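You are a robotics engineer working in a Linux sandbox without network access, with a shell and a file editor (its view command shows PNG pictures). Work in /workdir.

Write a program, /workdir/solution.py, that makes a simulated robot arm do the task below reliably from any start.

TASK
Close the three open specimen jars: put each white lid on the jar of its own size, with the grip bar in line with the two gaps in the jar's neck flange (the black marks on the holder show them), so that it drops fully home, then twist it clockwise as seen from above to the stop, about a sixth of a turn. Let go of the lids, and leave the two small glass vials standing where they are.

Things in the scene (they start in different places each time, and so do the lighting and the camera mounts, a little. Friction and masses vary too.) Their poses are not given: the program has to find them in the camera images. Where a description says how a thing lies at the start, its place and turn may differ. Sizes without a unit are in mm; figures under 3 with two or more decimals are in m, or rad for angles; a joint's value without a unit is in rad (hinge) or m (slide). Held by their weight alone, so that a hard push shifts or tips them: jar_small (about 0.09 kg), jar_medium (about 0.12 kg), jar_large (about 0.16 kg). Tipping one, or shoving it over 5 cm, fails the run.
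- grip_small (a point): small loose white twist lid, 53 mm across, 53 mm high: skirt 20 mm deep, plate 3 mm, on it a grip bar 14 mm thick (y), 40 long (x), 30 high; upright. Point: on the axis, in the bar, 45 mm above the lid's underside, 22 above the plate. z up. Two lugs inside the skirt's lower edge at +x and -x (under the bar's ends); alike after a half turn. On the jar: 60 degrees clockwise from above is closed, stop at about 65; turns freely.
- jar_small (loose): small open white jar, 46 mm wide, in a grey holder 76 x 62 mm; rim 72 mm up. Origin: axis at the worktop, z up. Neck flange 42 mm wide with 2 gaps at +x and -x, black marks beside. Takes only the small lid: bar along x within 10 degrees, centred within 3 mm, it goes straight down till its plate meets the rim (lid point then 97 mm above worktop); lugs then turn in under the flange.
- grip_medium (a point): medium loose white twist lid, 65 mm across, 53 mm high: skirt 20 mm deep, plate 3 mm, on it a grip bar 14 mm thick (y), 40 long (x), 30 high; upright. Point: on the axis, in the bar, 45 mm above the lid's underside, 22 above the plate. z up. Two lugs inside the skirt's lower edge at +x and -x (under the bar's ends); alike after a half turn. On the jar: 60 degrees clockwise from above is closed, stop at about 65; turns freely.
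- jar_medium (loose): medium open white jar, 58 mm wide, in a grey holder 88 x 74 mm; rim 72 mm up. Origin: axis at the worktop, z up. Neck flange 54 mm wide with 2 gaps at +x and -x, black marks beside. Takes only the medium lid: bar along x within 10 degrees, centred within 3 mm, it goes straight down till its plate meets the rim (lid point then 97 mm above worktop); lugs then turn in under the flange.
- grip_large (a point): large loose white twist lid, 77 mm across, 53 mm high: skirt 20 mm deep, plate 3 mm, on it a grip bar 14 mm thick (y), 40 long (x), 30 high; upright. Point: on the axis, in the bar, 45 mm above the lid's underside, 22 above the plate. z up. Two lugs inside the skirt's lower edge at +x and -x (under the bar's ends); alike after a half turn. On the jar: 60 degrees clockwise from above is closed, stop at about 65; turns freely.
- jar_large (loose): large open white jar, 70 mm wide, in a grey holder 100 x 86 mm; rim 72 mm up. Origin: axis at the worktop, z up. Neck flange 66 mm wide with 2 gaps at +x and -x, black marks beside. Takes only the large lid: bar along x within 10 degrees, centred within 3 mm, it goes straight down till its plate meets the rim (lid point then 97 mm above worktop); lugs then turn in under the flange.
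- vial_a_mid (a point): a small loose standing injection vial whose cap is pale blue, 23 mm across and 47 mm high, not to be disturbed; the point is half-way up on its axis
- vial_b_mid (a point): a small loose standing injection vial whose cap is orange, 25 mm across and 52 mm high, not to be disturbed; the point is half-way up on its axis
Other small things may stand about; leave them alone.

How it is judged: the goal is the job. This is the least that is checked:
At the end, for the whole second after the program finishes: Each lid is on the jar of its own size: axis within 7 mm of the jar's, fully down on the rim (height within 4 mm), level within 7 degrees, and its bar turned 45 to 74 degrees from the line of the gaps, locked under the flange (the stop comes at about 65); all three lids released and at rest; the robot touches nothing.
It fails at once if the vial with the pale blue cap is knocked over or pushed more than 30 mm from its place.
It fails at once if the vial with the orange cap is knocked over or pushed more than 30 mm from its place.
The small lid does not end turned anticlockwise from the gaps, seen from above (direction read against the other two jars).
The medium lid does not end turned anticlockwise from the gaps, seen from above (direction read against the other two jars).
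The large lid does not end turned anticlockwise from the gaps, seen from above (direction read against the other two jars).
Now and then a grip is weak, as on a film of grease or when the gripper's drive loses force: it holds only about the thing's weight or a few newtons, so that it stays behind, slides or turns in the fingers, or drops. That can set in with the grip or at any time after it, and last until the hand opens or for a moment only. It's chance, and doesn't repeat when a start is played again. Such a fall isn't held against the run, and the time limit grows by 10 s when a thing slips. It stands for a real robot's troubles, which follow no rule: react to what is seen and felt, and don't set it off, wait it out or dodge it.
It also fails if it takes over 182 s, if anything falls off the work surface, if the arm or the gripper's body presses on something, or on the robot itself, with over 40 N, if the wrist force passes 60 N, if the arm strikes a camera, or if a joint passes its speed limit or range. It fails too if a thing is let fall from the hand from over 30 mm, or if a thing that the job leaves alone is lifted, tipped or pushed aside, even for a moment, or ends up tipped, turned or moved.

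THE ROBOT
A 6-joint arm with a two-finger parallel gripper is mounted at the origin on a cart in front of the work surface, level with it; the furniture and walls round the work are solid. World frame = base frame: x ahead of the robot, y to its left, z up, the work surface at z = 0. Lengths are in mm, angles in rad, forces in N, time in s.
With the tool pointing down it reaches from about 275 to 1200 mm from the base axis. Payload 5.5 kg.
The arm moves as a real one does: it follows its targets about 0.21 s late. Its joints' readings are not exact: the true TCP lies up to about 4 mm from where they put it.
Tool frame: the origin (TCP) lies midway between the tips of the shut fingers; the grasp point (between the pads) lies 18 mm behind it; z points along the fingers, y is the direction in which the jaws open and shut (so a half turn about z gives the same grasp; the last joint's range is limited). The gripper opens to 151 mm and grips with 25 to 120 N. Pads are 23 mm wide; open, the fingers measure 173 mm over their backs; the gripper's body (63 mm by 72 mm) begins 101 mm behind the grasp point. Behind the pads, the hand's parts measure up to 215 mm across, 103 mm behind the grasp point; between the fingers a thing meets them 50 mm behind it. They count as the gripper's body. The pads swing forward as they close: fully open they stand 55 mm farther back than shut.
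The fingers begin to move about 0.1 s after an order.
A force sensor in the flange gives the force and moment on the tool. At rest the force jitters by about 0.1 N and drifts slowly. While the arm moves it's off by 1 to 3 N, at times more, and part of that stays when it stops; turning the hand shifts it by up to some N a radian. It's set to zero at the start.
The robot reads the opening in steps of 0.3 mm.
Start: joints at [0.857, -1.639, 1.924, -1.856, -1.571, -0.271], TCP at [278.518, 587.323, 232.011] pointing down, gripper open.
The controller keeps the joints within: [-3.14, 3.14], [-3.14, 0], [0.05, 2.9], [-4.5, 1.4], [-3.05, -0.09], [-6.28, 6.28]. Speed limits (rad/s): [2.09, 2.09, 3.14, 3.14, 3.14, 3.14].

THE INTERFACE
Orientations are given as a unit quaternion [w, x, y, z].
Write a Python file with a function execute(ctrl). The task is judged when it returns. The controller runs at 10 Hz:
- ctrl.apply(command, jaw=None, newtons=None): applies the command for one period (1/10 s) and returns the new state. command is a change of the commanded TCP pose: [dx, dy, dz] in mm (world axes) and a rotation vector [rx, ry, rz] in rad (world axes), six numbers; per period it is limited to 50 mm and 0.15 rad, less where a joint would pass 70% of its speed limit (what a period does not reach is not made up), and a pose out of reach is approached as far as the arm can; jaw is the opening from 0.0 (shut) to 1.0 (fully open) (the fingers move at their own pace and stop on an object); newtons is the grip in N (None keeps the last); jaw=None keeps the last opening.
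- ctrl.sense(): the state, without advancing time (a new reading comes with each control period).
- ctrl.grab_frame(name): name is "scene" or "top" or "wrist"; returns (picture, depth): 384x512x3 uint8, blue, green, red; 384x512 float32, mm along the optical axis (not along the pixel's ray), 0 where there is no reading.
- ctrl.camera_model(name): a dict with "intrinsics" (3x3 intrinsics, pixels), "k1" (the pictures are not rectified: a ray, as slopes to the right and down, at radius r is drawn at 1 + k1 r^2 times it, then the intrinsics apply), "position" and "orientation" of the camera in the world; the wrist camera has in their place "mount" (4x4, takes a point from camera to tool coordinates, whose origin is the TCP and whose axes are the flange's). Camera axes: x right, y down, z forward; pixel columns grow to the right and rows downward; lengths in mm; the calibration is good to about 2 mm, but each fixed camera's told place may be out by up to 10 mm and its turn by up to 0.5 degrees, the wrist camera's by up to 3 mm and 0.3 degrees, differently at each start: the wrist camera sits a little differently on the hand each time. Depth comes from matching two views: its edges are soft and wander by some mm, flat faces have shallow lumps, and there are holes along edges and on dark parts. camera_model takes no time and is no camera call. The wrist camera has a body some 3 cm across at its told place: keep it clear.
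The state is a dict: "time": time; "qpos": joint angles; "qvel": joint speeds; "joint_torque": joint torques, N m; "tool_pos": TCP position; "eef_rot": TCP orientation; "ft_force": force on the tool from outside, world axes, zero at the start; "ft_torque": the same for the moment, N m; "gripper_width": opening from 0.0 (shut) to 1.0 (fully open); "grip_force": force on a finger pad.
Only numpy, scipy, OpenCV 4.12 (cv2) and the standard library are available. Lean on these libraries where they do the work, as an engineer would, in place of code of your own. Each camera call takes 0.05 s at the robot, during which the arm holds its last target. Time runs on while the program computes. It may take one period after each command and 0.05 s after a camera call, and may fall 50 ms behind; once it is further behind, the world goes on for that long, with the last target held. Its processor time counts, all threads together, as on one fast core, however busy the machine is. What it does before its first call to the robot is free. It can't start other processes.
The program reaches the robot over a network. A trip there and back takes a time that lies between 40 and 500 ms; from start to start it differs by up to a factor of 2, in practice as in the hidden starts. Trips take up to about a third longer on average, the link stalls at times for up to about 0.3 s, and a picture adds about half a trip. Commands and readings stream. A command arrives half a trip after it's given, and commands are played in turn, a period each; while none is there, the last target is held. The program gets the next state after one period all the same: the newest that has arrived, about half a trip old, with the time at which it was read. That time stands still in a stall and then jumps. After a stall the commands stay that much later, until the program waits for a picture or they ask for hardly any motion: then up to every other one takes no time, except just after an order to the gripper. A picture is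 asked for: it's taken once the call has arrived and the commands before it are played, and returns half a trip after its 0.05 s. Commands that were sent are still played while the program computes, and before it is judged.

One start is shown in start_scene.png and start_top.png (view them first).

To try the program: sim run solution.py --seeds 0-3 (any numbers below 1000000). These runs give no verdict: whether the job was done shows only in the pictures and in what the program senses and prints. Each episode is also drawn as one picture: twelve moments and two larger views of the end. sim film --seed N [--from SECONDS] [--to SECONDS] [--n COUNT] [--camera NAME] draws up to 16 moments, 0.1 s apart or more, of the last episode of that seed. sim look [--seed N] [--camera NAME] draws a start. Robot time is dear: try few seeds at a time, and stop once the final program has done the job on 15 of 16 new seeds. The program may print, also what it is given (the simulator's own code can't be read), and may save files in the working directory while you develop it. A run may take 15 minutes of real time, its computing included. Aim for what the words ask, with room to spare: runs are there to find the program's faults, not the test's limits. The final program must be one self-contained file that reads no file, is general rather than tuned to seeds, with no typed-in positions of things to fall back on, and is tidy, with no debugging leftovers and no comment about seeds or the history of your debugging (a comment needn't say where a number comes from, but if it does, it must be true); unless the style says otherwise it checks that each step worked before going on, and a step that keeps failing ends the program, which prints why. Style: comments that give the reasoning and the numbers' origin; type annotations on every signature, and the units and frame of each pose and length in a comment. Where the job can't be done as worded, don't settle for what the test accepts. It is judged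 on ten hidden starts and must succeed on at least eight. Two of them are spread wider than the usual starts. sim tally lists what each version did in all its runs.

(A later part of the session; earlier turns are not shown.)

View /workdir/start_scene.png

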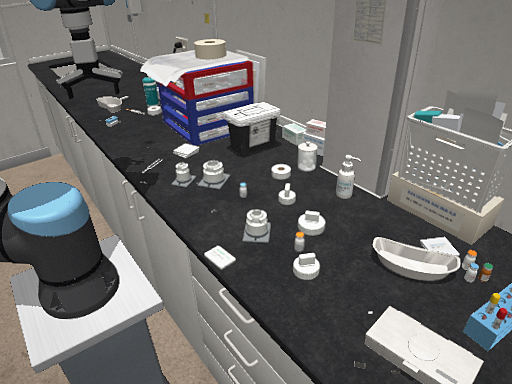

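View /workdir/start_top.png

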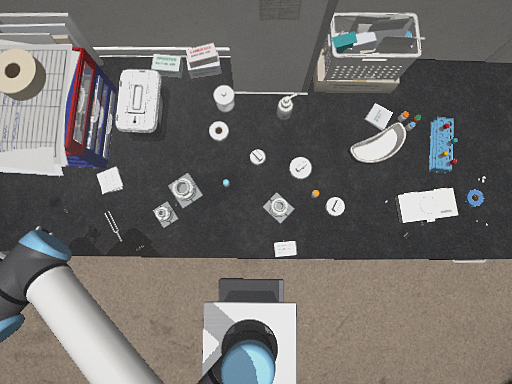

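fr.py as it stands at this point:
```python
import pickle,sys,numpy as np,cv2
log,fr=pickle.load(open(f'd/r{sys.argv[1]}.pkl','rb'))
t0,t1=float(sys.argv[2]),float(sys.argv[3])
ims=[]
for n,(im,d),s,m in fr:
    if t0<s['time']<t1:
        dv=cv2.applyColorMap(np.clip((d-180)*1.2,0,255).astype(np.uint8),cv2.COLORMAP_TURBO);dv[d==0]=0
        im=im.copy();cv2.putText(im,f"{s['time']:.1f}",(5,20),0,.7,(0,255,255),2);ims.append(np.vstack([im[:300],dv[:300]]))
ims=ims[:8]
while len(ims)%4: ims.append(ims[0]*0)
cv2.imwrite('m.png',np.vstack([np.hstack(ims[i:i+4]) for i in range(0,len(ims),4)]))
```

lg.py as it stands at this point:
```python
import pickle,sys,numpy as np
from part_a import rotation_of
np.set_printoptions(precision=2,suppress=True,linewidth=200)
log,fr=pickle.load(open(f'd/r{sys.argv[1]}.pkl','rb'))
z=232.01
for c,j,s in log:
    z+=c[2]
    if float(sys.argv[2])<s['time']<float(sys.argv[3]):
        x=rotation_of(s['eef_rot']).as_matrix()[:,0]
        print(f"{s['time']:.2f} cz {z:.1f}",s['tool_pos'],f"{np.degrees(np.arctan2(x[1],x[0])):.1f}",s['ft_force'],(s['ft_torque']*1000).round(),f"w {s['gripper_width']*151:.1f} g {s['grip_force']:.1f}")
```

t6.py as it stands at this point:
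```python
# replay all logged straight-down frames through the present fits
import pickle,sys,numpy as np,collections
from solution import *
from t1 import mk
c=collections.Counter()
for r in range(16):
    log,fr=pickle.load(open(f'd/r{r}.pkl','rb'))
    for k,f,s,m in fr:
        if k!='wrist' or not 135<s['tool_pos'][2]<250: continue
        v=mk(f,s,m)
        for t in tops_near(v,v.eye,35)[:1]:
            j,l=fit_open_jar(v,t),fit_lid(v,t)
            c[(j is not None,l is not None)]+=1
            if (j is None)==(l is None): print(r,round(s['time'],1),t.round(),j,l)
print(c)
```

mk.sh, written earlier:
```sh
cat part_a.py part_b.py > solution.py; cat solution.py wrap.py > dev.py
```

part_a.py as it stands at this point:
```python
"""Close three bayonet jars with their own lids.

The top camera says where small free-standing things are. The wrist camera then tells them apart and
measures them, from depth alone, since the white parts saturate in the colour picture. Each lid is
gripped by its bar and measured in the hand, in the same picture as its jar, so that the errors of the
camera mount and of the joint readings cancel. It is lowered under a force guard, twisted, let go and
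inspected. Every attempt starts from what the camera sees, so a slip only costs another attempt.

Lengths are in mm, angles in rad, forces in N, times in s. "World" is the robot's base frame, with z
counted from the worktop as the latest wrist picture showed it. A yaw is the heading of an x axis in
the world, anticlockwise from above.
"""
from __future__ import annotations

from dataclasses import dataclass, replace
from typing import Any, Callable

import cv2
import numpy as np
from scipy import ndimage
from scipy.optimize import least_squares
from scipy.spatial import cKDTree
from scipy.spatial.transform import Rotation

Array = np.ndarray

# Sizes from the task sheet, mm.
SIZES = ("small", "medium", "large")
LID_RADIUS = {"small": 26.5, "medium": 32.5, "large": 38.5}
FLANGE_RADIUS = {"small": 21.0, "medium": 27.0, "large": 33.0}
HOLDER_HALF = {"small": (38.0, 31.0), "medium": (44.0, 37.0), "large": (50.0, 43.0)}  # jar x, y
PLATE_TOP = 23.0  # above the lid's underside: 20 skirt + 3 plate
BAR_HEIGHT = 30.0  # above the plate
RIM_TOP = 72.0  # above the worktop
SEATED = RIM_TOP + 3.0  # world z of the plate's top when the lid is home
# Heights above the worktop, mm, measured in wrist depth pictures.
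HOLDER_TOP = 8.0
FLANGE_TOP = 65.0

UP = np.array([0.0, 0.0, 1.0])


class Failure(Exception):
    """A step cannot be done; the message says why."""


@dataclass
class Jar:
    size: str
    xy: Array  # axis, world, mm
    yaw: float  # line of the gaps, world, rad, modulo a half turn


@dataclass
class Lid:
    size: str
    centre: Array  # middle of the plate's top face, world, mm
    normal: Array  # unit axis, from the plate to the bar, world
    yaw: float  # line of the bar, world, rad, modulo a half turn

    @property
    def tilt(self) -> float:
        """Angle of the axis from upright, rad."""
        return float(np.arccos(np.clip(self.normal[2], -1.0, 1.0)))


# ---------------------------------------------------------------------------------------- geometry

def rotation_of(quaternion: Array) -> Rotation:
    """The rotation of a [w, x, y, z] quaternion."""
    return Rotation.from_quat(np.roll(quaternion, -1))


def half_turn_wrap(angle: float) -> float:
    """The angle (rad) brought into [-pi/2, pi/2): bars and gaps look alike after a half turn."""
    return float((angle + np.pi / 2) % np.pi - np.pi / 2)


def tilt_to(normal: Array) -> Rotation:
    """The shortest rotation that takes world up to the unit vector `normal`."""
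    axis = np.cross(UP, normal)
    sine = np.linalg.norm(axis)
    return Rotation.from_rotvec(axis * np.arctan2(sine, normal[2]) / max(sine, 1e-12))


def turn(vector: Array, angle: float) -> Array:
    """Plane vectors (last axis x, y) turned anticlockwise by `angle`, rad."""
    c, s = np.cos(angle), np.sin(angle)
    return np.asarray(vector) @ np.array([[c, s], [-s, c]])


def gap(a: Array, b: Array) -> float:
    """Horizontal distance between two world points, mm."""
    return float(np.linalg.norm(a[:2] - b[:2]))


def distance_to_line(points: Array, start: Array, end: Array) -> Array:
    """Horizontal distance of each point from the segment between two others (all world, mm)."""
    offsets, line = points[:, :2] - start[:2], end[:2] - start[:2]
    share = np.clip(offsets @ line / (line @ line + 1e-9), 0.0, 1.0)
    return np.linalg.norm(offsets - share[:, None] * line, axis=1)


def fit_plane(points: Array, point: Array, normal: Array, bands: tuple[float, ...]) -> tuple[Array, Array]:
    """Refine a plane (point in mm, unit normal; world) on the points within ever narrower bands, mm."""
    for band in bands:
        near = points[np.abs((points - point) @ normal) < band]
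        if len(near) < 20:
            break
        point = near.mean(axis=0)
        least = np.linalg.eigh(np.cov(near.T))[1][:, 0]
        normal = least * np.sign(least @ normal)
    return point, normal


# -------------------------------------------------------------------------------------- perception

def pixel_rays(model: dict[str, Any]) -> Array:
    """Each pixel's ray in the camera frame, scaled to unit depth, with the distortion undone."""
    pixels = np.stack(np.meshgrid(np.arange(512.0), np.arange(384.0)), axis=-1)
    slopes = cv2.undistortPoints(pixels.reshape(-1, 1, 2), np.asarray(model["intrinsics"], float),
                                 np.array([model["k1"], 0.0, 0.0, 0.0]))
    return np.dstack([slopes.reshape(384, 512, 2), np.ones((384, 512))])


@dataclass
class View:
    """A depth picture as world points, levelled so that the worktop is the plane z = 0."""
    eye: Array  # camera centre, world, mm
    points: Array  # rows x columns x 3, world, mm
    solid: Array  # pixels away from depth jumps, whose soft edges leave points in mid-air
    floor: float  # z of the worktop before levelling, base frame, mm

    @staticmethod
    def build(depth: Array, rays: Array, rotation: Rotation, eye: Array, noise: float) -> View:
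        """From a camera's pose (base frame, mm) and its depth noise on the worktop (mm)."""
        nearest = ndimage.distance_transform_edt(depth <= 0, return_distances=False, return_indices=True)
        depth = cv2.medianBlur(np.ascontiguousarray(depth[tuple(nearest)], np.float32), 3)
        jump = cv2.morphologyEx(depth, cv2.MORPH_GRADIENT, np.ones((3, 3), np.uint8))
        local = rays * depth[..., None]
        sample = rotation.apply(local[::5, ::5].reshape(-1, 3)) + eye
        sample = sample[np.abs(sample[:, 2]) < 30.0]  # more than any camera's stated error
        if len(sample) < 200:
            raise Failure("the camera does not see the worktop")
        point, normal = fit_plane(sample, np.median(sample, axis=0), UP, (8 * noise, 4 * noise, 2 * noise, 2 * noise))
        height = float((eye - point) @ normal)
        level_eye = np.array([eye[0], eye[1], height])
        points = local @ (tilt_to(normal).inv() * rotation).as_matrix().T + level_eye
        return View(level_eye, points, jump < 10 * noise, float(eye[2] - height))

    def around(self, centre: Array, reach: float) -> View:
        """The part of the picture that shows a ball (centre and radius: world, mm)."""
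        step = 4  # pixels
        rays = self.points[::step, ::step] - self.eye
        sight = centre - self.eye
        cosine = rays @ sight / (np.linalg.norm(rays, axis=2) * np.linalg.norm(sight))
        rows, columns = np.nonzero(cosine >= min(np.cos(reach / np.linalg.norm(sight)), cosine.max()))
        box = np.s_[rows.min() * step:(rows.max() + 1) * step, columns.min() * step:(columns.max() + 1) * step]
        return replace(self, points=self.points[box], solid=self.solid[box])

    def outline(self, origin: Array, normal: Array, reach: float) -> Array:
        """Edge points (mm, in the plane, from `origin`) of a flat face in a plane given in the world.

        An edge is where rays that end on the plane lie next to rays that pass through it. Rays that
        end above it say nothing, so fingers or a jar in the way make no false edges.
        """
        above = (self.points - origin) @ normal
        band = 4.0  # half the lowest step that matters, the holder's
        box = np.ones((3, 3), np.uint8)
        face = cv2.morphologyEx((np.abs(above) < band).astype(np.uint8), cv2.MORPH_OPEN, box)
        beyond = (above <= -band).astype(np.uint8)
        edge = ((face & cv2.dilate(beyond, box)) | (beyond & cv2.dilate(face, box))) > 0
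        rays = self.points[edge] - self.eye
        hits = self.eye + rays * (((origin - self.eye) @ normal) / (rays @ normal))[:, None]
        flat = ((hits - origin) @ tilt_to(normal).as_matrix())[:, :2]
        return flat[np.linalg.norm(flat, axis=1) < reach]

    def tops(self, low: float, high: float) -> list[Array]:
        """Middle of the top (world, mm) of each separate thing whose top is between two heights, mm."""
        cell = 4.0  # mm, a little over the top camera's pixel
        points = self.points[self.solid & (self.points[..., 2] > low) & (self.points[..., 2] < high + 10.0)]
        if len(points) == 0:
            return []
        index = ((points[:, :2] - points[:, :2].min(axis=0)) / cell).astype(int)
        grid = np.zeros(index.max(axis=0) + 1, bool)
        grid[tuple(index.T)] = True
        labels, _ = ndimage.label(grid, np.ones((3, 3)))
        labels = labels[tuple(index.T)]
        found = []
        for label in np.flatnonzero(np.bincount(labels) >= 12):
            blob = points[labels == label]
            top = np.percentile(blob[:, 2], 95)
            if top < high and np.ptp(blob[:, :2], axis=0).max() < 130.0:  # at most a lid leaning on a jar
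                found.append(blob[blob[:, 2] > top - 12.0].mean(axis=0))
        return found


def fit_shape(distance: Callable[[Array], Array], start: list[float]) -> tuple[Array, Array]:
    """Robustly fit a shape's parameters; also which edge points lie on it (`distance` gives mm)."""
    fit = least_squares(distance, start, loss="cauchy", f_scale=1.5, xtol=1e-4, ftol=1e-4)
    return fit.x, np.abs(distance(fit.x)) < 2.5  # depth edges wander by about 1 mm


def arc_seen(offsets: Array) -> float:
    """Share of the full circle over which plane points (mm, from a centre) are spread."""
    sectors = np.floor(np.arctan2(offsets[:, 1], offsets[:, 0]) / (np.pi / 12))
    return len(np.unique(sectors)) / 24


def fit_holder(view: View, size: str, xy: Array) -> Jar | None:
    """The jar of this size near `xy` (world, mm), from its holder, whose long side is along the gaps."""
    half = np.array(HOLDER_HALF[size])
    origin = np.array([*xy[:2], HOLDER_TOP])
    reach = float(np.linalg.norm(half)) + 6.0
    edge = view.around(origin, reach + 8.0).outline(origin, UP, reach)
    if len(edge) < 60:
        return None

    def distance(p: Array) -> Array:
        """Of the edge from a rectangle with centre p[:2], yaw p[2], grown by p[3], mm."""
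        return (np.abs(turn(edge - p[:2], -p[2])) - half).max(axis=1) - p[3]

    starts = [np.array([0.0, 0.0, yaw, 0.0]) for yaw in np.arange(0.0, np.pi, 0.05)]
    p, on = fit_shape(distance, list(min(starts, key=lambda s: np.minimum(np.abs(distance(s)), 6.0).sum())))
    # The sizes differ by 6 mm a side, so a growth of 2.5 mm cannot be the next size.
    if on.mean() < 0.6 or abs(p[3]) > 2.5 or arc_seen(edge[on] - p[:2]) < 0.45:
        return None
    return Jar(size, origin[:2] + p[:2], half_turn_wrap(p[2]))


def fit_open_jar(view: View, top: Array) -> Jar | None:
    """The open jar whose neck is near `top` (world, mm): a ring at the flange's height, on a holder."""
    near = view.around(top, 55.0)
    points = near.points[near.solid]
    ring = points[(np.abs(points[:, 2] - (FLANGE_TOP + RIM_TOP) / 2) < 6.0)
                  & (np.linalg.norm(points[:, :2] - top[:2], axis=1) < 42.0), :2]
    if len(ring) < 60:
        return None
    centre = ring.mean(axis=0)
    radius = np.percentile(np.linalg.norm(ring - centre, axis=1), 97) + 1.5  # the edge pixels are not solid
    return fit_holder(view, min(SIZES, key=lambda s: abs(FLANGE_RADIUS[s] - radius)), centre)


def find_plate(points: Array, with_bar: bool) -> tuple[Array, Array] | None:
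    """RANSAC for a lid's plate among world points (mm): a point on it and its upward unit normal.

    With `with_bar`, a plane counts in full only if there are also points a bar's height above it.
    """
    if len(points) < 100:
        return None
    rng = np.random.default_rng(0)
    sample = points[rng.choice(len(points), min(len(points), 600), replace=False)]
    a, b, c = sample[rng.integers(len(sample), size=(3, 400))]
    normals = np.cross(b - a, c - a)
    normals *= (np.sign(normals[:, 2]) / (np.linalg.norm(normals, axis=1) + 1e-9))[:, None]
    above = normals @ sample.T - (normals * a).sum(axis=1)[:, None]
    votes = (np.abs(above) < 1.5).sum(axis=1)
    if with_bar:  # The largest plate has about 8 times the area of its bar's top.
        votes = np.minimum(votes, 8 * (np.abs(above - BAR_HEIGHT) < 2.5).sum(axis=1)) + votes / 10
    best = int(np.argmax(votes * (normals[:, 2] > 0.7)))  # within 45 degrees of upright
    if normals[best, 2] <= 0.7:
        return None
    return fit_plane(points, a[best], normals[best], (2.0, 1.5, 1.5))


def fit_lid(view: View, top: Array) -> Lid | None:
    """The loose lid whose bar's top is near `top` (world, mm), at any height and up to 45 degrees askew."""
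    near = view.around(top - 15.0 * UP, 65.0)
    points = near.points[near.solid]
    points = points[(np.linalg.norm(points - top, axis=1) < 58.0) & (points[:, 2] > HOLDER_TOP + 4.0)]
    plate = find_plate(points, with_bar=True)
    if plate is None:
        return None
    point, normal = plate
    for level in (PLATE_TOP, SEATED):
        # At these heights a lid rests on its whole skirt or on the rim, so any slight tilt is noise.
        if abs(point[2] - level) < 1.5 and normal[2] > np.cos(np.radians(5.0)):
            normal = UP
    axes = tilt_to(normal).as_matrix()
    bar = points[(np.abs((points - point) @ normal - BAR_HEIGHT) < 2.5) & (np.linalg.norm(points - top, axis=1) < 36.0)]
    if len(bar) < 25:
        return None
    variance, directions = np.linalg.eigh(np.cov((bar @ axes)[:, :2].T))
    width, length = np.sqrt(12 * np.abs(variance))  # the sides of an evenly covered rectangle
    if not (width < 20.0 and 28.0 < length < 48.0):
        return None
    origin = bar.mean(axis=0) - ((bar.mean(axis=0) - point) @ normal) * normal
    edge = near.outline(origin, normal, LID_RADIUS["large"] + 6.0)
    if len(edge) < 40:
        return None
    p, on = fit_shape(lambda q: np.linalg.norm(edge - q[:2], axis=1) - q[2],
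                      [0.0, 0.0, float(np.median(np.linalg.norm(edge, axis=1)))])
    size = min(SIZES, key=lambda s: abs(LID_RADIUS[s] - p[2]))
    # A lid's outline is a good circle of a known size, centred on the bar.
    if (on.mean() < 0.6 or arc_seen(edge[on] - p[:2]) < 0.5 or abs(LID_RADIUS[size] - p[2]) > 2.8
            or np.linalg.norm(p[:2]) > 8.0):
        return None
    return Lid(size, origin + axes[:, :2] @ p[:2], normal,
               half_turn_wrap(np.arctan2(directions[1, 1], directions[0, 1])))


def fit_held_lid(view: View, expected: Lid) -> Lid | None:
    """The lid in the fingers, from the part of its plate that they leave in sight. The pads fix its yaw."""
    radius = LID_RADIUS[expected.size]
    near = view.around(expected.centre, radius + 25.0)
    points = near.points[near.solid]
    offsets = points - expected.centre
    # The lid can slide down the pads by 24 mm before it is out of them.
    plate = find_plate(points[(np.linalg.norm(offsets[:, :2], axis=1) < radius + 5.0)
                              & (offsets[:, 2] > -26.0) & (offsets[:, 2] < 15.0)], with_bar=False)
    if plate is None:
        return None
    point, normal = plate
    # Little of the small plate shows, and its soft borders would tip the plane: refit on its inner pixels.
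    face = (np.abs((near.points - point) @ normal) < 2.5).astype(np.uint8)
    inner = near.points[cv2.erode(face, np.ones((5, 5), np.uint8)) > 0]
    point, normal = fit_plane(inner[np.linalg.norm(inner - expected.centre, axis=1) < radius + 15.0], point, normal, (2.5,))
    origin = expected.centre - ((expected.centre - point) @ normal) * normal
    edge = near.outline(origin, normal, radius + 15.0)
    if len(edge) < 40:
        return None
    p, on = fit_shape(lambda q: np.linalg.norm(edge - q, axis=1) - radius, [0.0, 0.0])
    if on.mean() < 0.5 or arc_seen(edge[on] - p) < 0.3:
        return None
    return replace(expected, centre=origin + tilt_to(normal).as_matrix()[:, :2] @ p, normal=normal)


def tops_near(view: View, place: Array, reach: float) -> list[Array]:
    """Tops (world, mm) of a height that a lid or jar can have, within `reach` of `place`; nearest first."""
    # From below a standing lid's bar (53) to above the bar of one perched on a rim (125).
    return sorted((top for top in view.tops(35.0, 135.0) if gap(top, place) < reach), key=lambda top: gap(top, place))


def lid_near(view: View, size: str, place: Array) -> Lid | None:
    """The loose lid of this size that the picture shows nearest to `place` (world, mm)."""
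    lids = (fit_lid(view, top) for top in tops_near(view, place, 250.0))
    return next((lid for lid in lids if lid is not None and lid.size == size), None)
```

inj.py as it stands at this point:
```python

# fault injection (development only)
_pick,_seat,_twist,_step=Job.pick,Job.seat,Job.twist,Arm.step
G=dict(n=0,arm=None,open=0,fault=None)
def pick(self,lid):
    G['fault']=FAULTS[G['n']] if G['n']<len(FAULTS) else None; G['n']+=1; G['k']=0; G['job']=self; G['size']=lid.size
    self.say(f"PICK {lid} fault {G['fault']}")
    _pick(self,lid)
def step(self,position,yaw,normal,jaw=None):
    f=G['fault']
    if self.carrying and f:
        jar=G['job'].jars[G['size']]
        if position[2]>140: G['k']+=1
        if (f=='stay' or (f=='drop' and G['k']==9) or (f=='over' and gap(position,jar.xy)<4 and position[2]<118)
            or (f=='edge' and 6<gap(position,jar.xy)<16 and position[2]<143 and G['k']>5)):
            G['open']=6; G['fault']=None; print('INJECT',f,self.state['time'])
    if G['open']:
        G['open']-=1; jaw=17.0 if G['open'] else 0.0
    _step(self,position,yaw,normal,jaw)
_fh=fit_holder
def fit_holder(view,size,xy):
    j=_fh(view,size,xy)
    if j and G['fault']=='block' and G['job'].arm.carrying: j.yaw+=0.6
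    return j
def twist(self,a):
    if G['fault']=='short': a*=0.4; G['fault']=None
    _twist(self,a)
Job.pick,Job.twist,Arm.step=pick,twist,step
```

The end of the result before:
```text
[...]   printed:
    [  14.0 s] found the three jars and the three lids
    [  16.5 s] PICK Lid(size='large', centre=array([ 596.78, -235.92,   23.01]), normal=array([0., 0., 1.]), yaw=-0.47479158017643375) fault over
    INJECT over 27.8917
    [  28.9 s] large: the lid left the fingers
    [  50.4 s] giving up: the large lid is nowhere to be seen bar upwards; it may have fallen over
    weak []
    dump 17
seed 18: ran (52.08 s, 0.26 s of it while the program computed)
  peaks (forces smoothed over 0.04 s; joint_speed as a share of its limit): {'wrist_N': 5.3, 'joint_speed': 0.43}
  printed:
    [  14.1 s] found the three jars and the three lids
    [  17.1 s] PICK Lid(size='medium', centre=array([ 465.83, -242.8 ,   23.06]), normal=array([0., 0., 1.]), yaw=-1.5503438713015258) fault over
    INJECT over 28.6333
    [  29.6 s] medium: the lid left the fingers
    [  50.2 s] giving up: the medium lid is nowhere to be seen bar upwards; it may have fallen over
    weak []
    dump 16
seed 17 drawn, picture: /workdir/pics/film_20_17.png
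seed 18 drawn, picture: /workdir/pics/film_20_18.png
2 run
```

```bash
cd /workdir; python3 fr.py 17 27 37; cp m.png m2.png; python3 fr.py 16 28 37; python3 -c "
import cv2,numpy as np
cv2.imwrite('m.png',np.vstack([cv2.imread('m2.png')[:600],cv2.imread('m.png')[:600]]))"; python3 lg.py 17 27.6 30.5
```

View /workdir/m.png

```text
27.61 cz 145.2 [505.9  250.46 146.76] 26.3 [ 1.57 -0.67 -0.32] [  4. 118.  74.] w 12.5 g 29.7
27.70 cz 142.2 [507.03 250.72 146.75] 26.3 [ 0.69 -0.57 -0.14] [-33. 169.  58.] w 12.5 g 29.7
27.81 cz 136.0 [511.89 251.81 146.64] 26.3 [ 0.39 -0.5   0.41] [-28. 174.  45.] w 12.5 g 29.7
27.89 cz 126.0 [518.9  253.36 146.46] 26.3 [ 0.61 -0.23 -0.5 ] [-32. 180.  37.] w 12.5 g 29.7
28.02 cz 115.3 [534.73 256.84 145.15] 26.3 [ 1.43 -0.41 -0.82] [-26. 120.  39.] w 12.5 g 29.7
28.11 cz 110.9 [548.91 259.96 142.59] 26.3 [ 0.67 -0.42  0.31] [-14.   3.  34.] w 12.5 g 29.7
28.18 cz 110.9 [559.32 262.24 139.36] 26.3 [ 1.86 -0.03 -0.49] [  9. -27.  45.] w 12.5 g 29.7
28.27 cz 110.9 [572.45 265.13 132.83] 26.3 [2.12 0.52 0.07] [  11. -116.   39.] w 12.5 g 29.7
28.40 cz 110.9 [582.89 267.46 123.22] 26.4 [ 1.18  0.26 -0.43] [ 19. -78.  50.] w 17.0 g 0.0
28.49 cz 110.9 [586.77 268.34 117.61] 26.4 [ 1.68 -0.37 -0.11] [ -6. -36.  46.] w 17.0 g 0.0
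28.59 cz 110.9 [588.91 268.84 114.  ] 26.4 [ 1.25  0.31 -0.18] [-8. -3. 50.] w 17.0 g 0.0
28.72 cz 110.9 [590.13 269.13 112.04] 26.4 [1.61 0.11 0.61] [-34.  28.  64.] w 17.0 g 0.0
28.82 cz 110.9 [590.53 269.22 111.4 ] 26.4 [ 1.46 -0.14  0.31] [-17.  36.  58.] w 13.1 g 0.0
28.88 cz 110.9 [590.67 269.26 111.19] 26.4 [ 1.65 -0.19  0.29] [-16.  33.  45.] w 2.7 g 0.0
28.98 cz 110.9 [590.78 269.28 111.03] 26.4 [ 1.52 -0.06  0.46] [-14.  52.  49.] w 0.0 g 0.0
29.10 cz 110.9 [590.83 269.29 110.95] 26.4 [ 1.52 -0.19  0.36] [-24.  49.  52.] w -0.0 g 0.0
29.20 cz 110.9 [590.85 269.3  110.92] 26.4 [1.6  0.14 0.74] [-23.  37.  57.] w -0.0 g 0.0
29.29 cz 110.9 [590.86 269.3  110.91] 26.4 [1.57 0.11 0.55] [-22.  37.  56.] w 0.6 g 0.0
29.29 cz 110.9 [590.86 269.3  110.91] 26.4 [1.57 0.11 0.55] [-22.  37.  56.] w 0.6 g 0.0
29.50 cz 110.9 [590.86 269.3  110.9 ] 26.4 [1.41 0.15 0.81] [-17.  47.  51.] w 33.1 g 0.0
29.62 cz 114.6 [590.86 269.3  110.9 ] 26.4 [ 1.45 -0.32  0.53] [-5. 44. 52.] w 36.1 g 0.0
29.68 cz 123.5 [590.87 269.3  110.9 ] 26.4 [ 1.58 -0.34  0.46] [-23.  48.  57.] w 36.1 g 0.0
29.80 cz 134.1 [590.86 269.3  110.9 ] 26.4 [ 1.57 -0.11  0.61] [-19.  48.  56.] w 36.1 g 0.0
29.92 cz 143.0 [590.81 269.29 111.12] 26.4 [ 1.33 -0.39  0.06] [-11.  55.  62.] w 36.1 g 0.0
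30.02 cz 146.7 [590.73 269.28 112.92] 26.4 [ 1.51 -0.33 -0.34] [-14.  52.  60.] w 36.1 g 0.0
30.12 cz 146.7 [590.72 269.27 117.69] 26.4 [ 1.67  0.06 -0.28] [-2. 54. 69.] w 36.1 g 0.0
30.22 cz 146.7 [590.84 269.29 125.09] 26.4 [ 1.57  0.07 -0.15] [-4. 56. 65.] w 36.1 g 0.0
30.31 cz 146.7 [590.99 269.32 132.6 ] 26.4 [ 1.92  0.18 -0.58] [11. 57. 57.] w 36.1 g 0.0
30.38 cz 146.7 [591.   269.31 137.84] 26.4 [2.03 0.07 0.77] [24.  1. 64.] w 36.1 g 0.0
```

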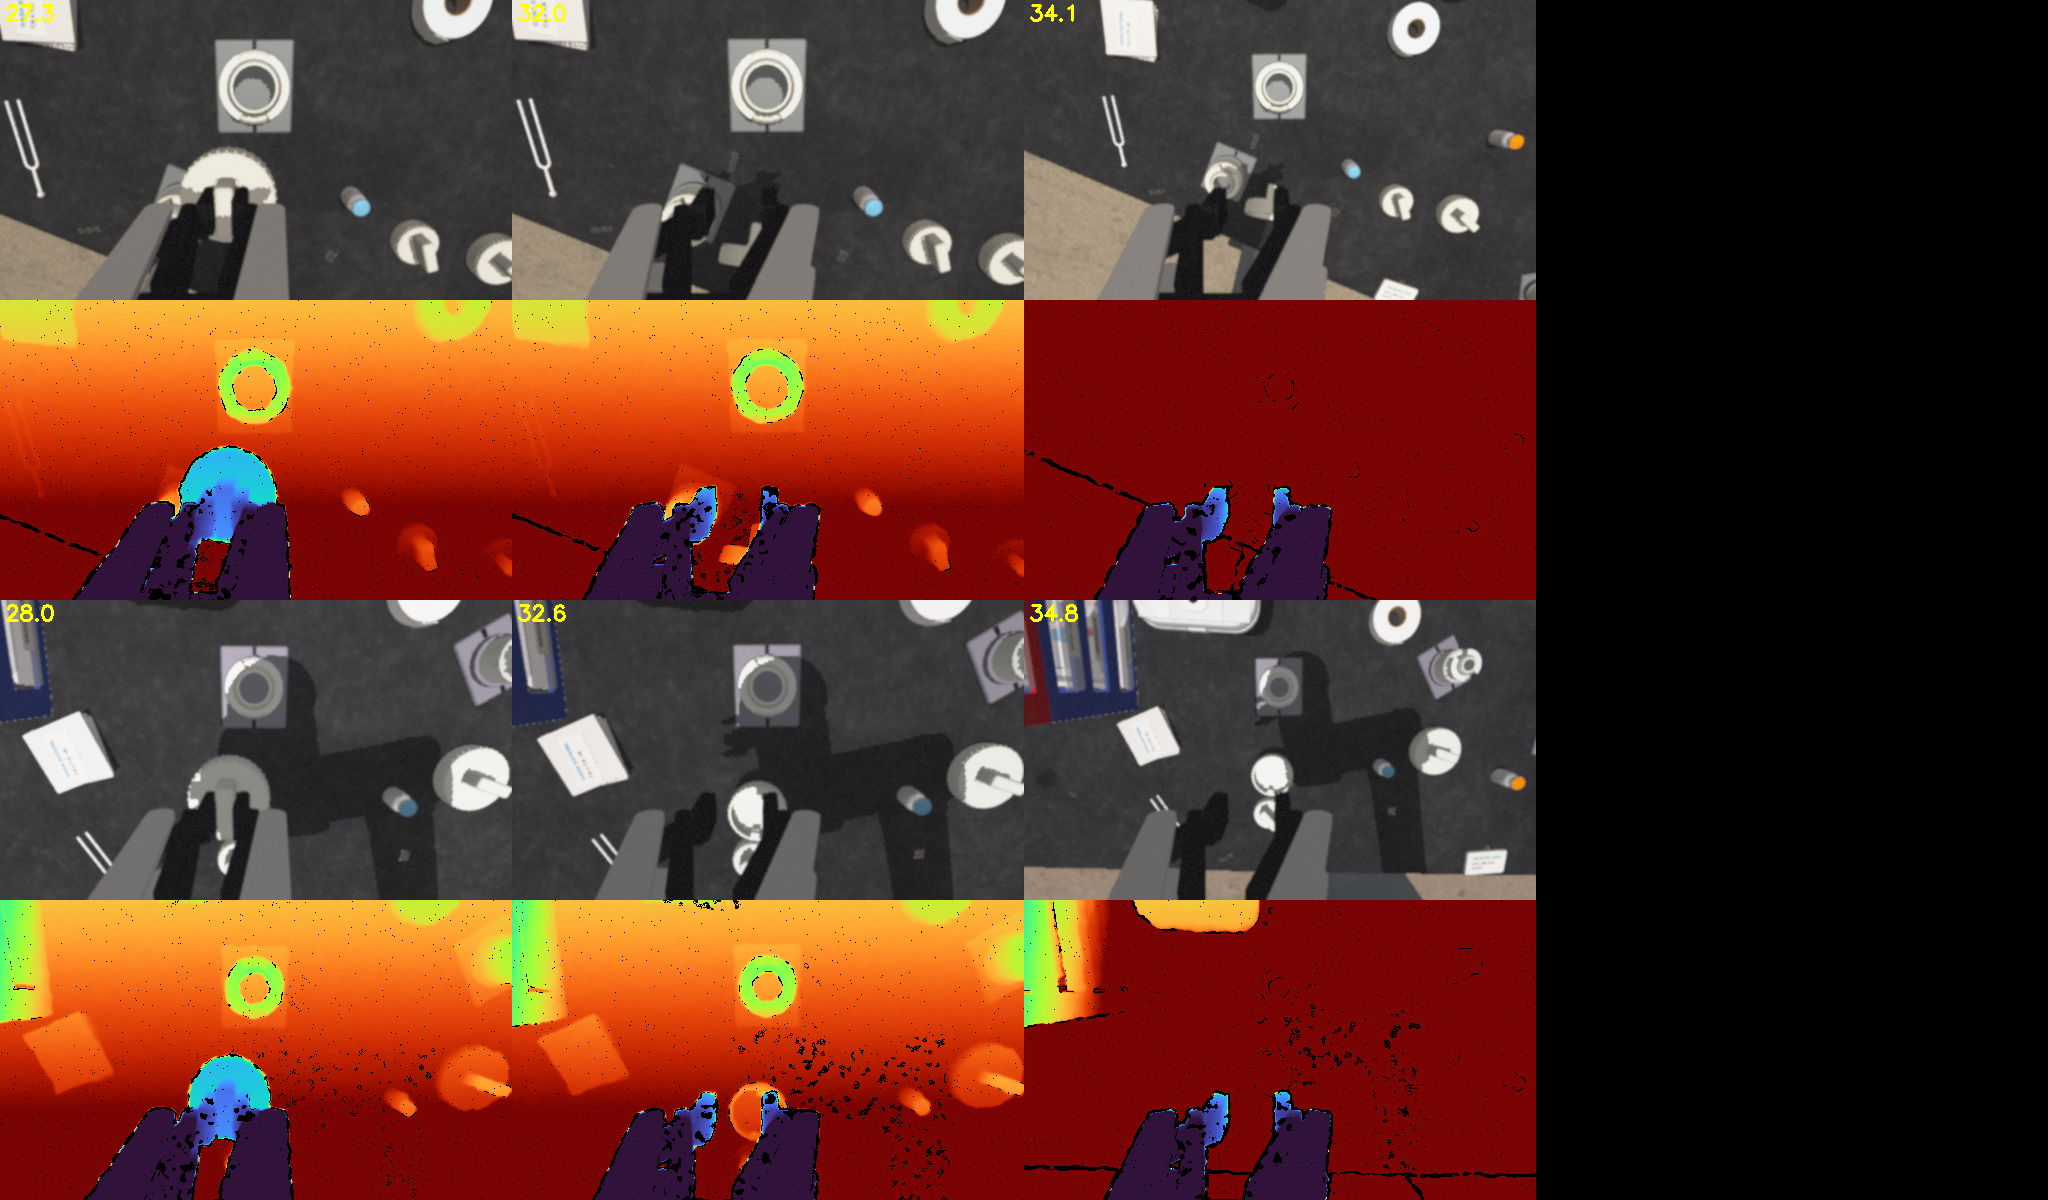

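```bash
cd /workdir; python3 - <<'E'
a=open('part_a.py').read()
a=a.replace('''    near = view.around(top, 55.0)
''','''    if not FLANGE_TOP - 4.0 < top[2] < RIM_TOP + 2.0:
        return None
    near = view.around(top, 55.0)
''')
a=a.replace('''    # The sizes differ by 6 mm a side, so a growth of 2.5 mm cannot be the next size.
    if on.mean() < 0.6 or abs(p[3]) > 2.5 or arc_seen(edge[on] - p[:2]) < 0.45:
''','''    # The sizes differ by 6 mm a side, so the wrong size fits only if it grows or moves off the axis.
    if on.mean() < 0.6 or arc_seen(edge[on] - p[:2]) < 0.45 or abs(p[3]) > 2.5 or np.linalg.norm(p[:2]) > 6.0:
''')
open('part_a.py','w').write(a)
w=open('inj.py').read()
w=w.replace("(f=='over' and gap(position,jar.xy)<4 and position[2]<118)","(f in('over','perch') and gap(self.state['tool_pos'],jar.xy)<6 and position[2]<104 and G['k']>5)").replace("G['fault']=='block'","G['fault'] in('block','perch')")
open('inj.py','w').write(w)
E
sh mk.sh; sed -i 's/range(16)/range(18)/' t6.py; python3 t6.py | tail -22
(cat dev.py; echo "FAULTS=['over','perch']"; cat inj.py) > inj1.py
sim run inj1.py --seeds 17-18
```

```text
14 18.7 [ 781. -573.   47.] None None
14 22.1 [ 536. -111.   52.] None None
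14 25.4 [ 816. -546.   51.] None None
14 29.5 [547.  98.  47.] None None
14 58.8 [547. 282.  49.] None None
14 68.5 [ 536. -111.   51.] None None
14 71.9 [ 781. -573.   46.] None None
15 114.5 [524. 196.  46.] None None
15 118.8 [ 784. -569.   47.] None None
15 120.8 [ 811. -593.   47.] None None
15 124.1 [ 566. -111.   52.] None None
15 127.4 [ 819. -545.   51.] None None
16 42.7 [510. 296.  50.] None None
16 50.6 [ 781. -573.   47.] None None
17 44.4 [421. 203.  70.] None None
17 50.8 [ 785. -572.   47.] None None
Counter({(False, True): 138, (True, False): 99, (False, False): 16})
seed 17: ran (120.92 s, 0.15 s of it while the program computed)
  peaks (forces smoothed over 0.04 s; joint_speed as a share of its limit): {'wrist_N': 28.06, 'joint_speed': 0.57}
  printed:
    [  14.0 s] found the three jars and the three lids
    [  16.5 s] PICK Lid(size='large', centre=array([ 596.94, -235.94,   23.03]), normal=array([0., 0., 1.]), yaw=-0.47568029358601294) fault over
    INJECT over 29.6667
    [  30.8 s] large: the lid is blocked 16 mm above its seat
    [  31.4 s] large: the lid left the fingers
    [  33.6 s] large: on its jar, turned -0 degrees, 1.7 mm off centre, +0.1 mm in height
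    [  42.1 s] large: on its jar, turned 63 degrees, 2.8 mm off centre, +0.1 mm in height
    [  45.3 s] PICK Lid(size='small', centre=array([508.66,  -1.21,  23.02]), normal=array([0., 0., 1.]), yaw=0.8336505666498137) fault perch
    INJECT perch 58.1083
    [  59.3 s] small: the lid is blocked 14 mm above its seat
    [  68.5 s] PICK Lid(size='small', centre=array([510.61,   4.62,  22.93]), normal=array([0., 0., 1.]), yaw=1.1920462638323768) fault None
    [  92.2 s] small: on its jar, turned 60 degrees, 3.1 mm off centre, +0.1 mm in height
    [  95.2 s] PICK Lid(size='medium', centre=array([ 536.06, -121.87,   23.05]), normal=array([0., 0., 1.]), yaw=1.3205458854632228) fault None
    [ 119.0 s] medium: on its jar, turned 64 degrees, 2.9 mm off centre, +0.1 mm in height
    [ 119.0 s] all three jars are closed
    weak [[31.1, 31.4, 0]]
    dump 18
seed 18: ran (126.23 s, 0.17 s of it while the program computed)
  peaks (forces smoothed over 0.04 s; joint_speed as a share of its limit): {'wrist_N': 35.14, 'joint_speed': 0.46}
  printed:
    [  14.0 s] found the three jars and the three lids
    [  17.1 s] PICK Lid(size='medium', centre=array([ 465.82, -242.89,   23.07]), normal=array([0., 0., 1.]), yaw=-1.549888596406885) fault over
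    INJECT over 30.375
    [  31.4 s] medium: the lid is blocked 16 mm above its seat
    [  41.5 s] PICK Lid(size='medium', centre=array([ 465.  , -241.73,   23.09]), normal=array([0., 0., 1.]), yaw=0.005169234155933289) fault perch
    [  46.8 s] medium: the lid left the fingers
    [  49.7 s] PICK Lid(size='medium', centre=array([ 465.26, -241.01,   22.99]), normal=array([0., 0., 1.]), yaw=-0.01571155636038757) fault None
    [  73.1 s] medium: on its jar, turned 64 degrees, 1.1 mm off centre, +0.1 mm in height
    [  75.8 s] PICK Lid(size='small', centre=array([435.17, 303.7 ,  22.99]), normal=array([0., 0., 1.]), yaw=0.690201610658387) fault None
    [  98.4 s] small: on its jar, turned 66 degrees, 1.0 mm off centre, +0.1 mm in height
    [ 101.8 s] PICK Lid(size='large', centre=array([554.39,  24.07,  22.96]), normal=array([0., 0., 1.]), yaw=1.2597015762686716) fault None
    [ 124.3 s] large: on its jar, turned 65 degrees, 0.9 mm off centre, +0.0 mm in height
    [ 124.3 s] all three jars are closed
    weak [[45.8, 46.8, 0]]
    dump 19
seed 17 drawn, picture: /workdir/pics/film_22_17.png
seed 18 drawn, picture: /workdir/pics/film_22_18.png
2 run
```

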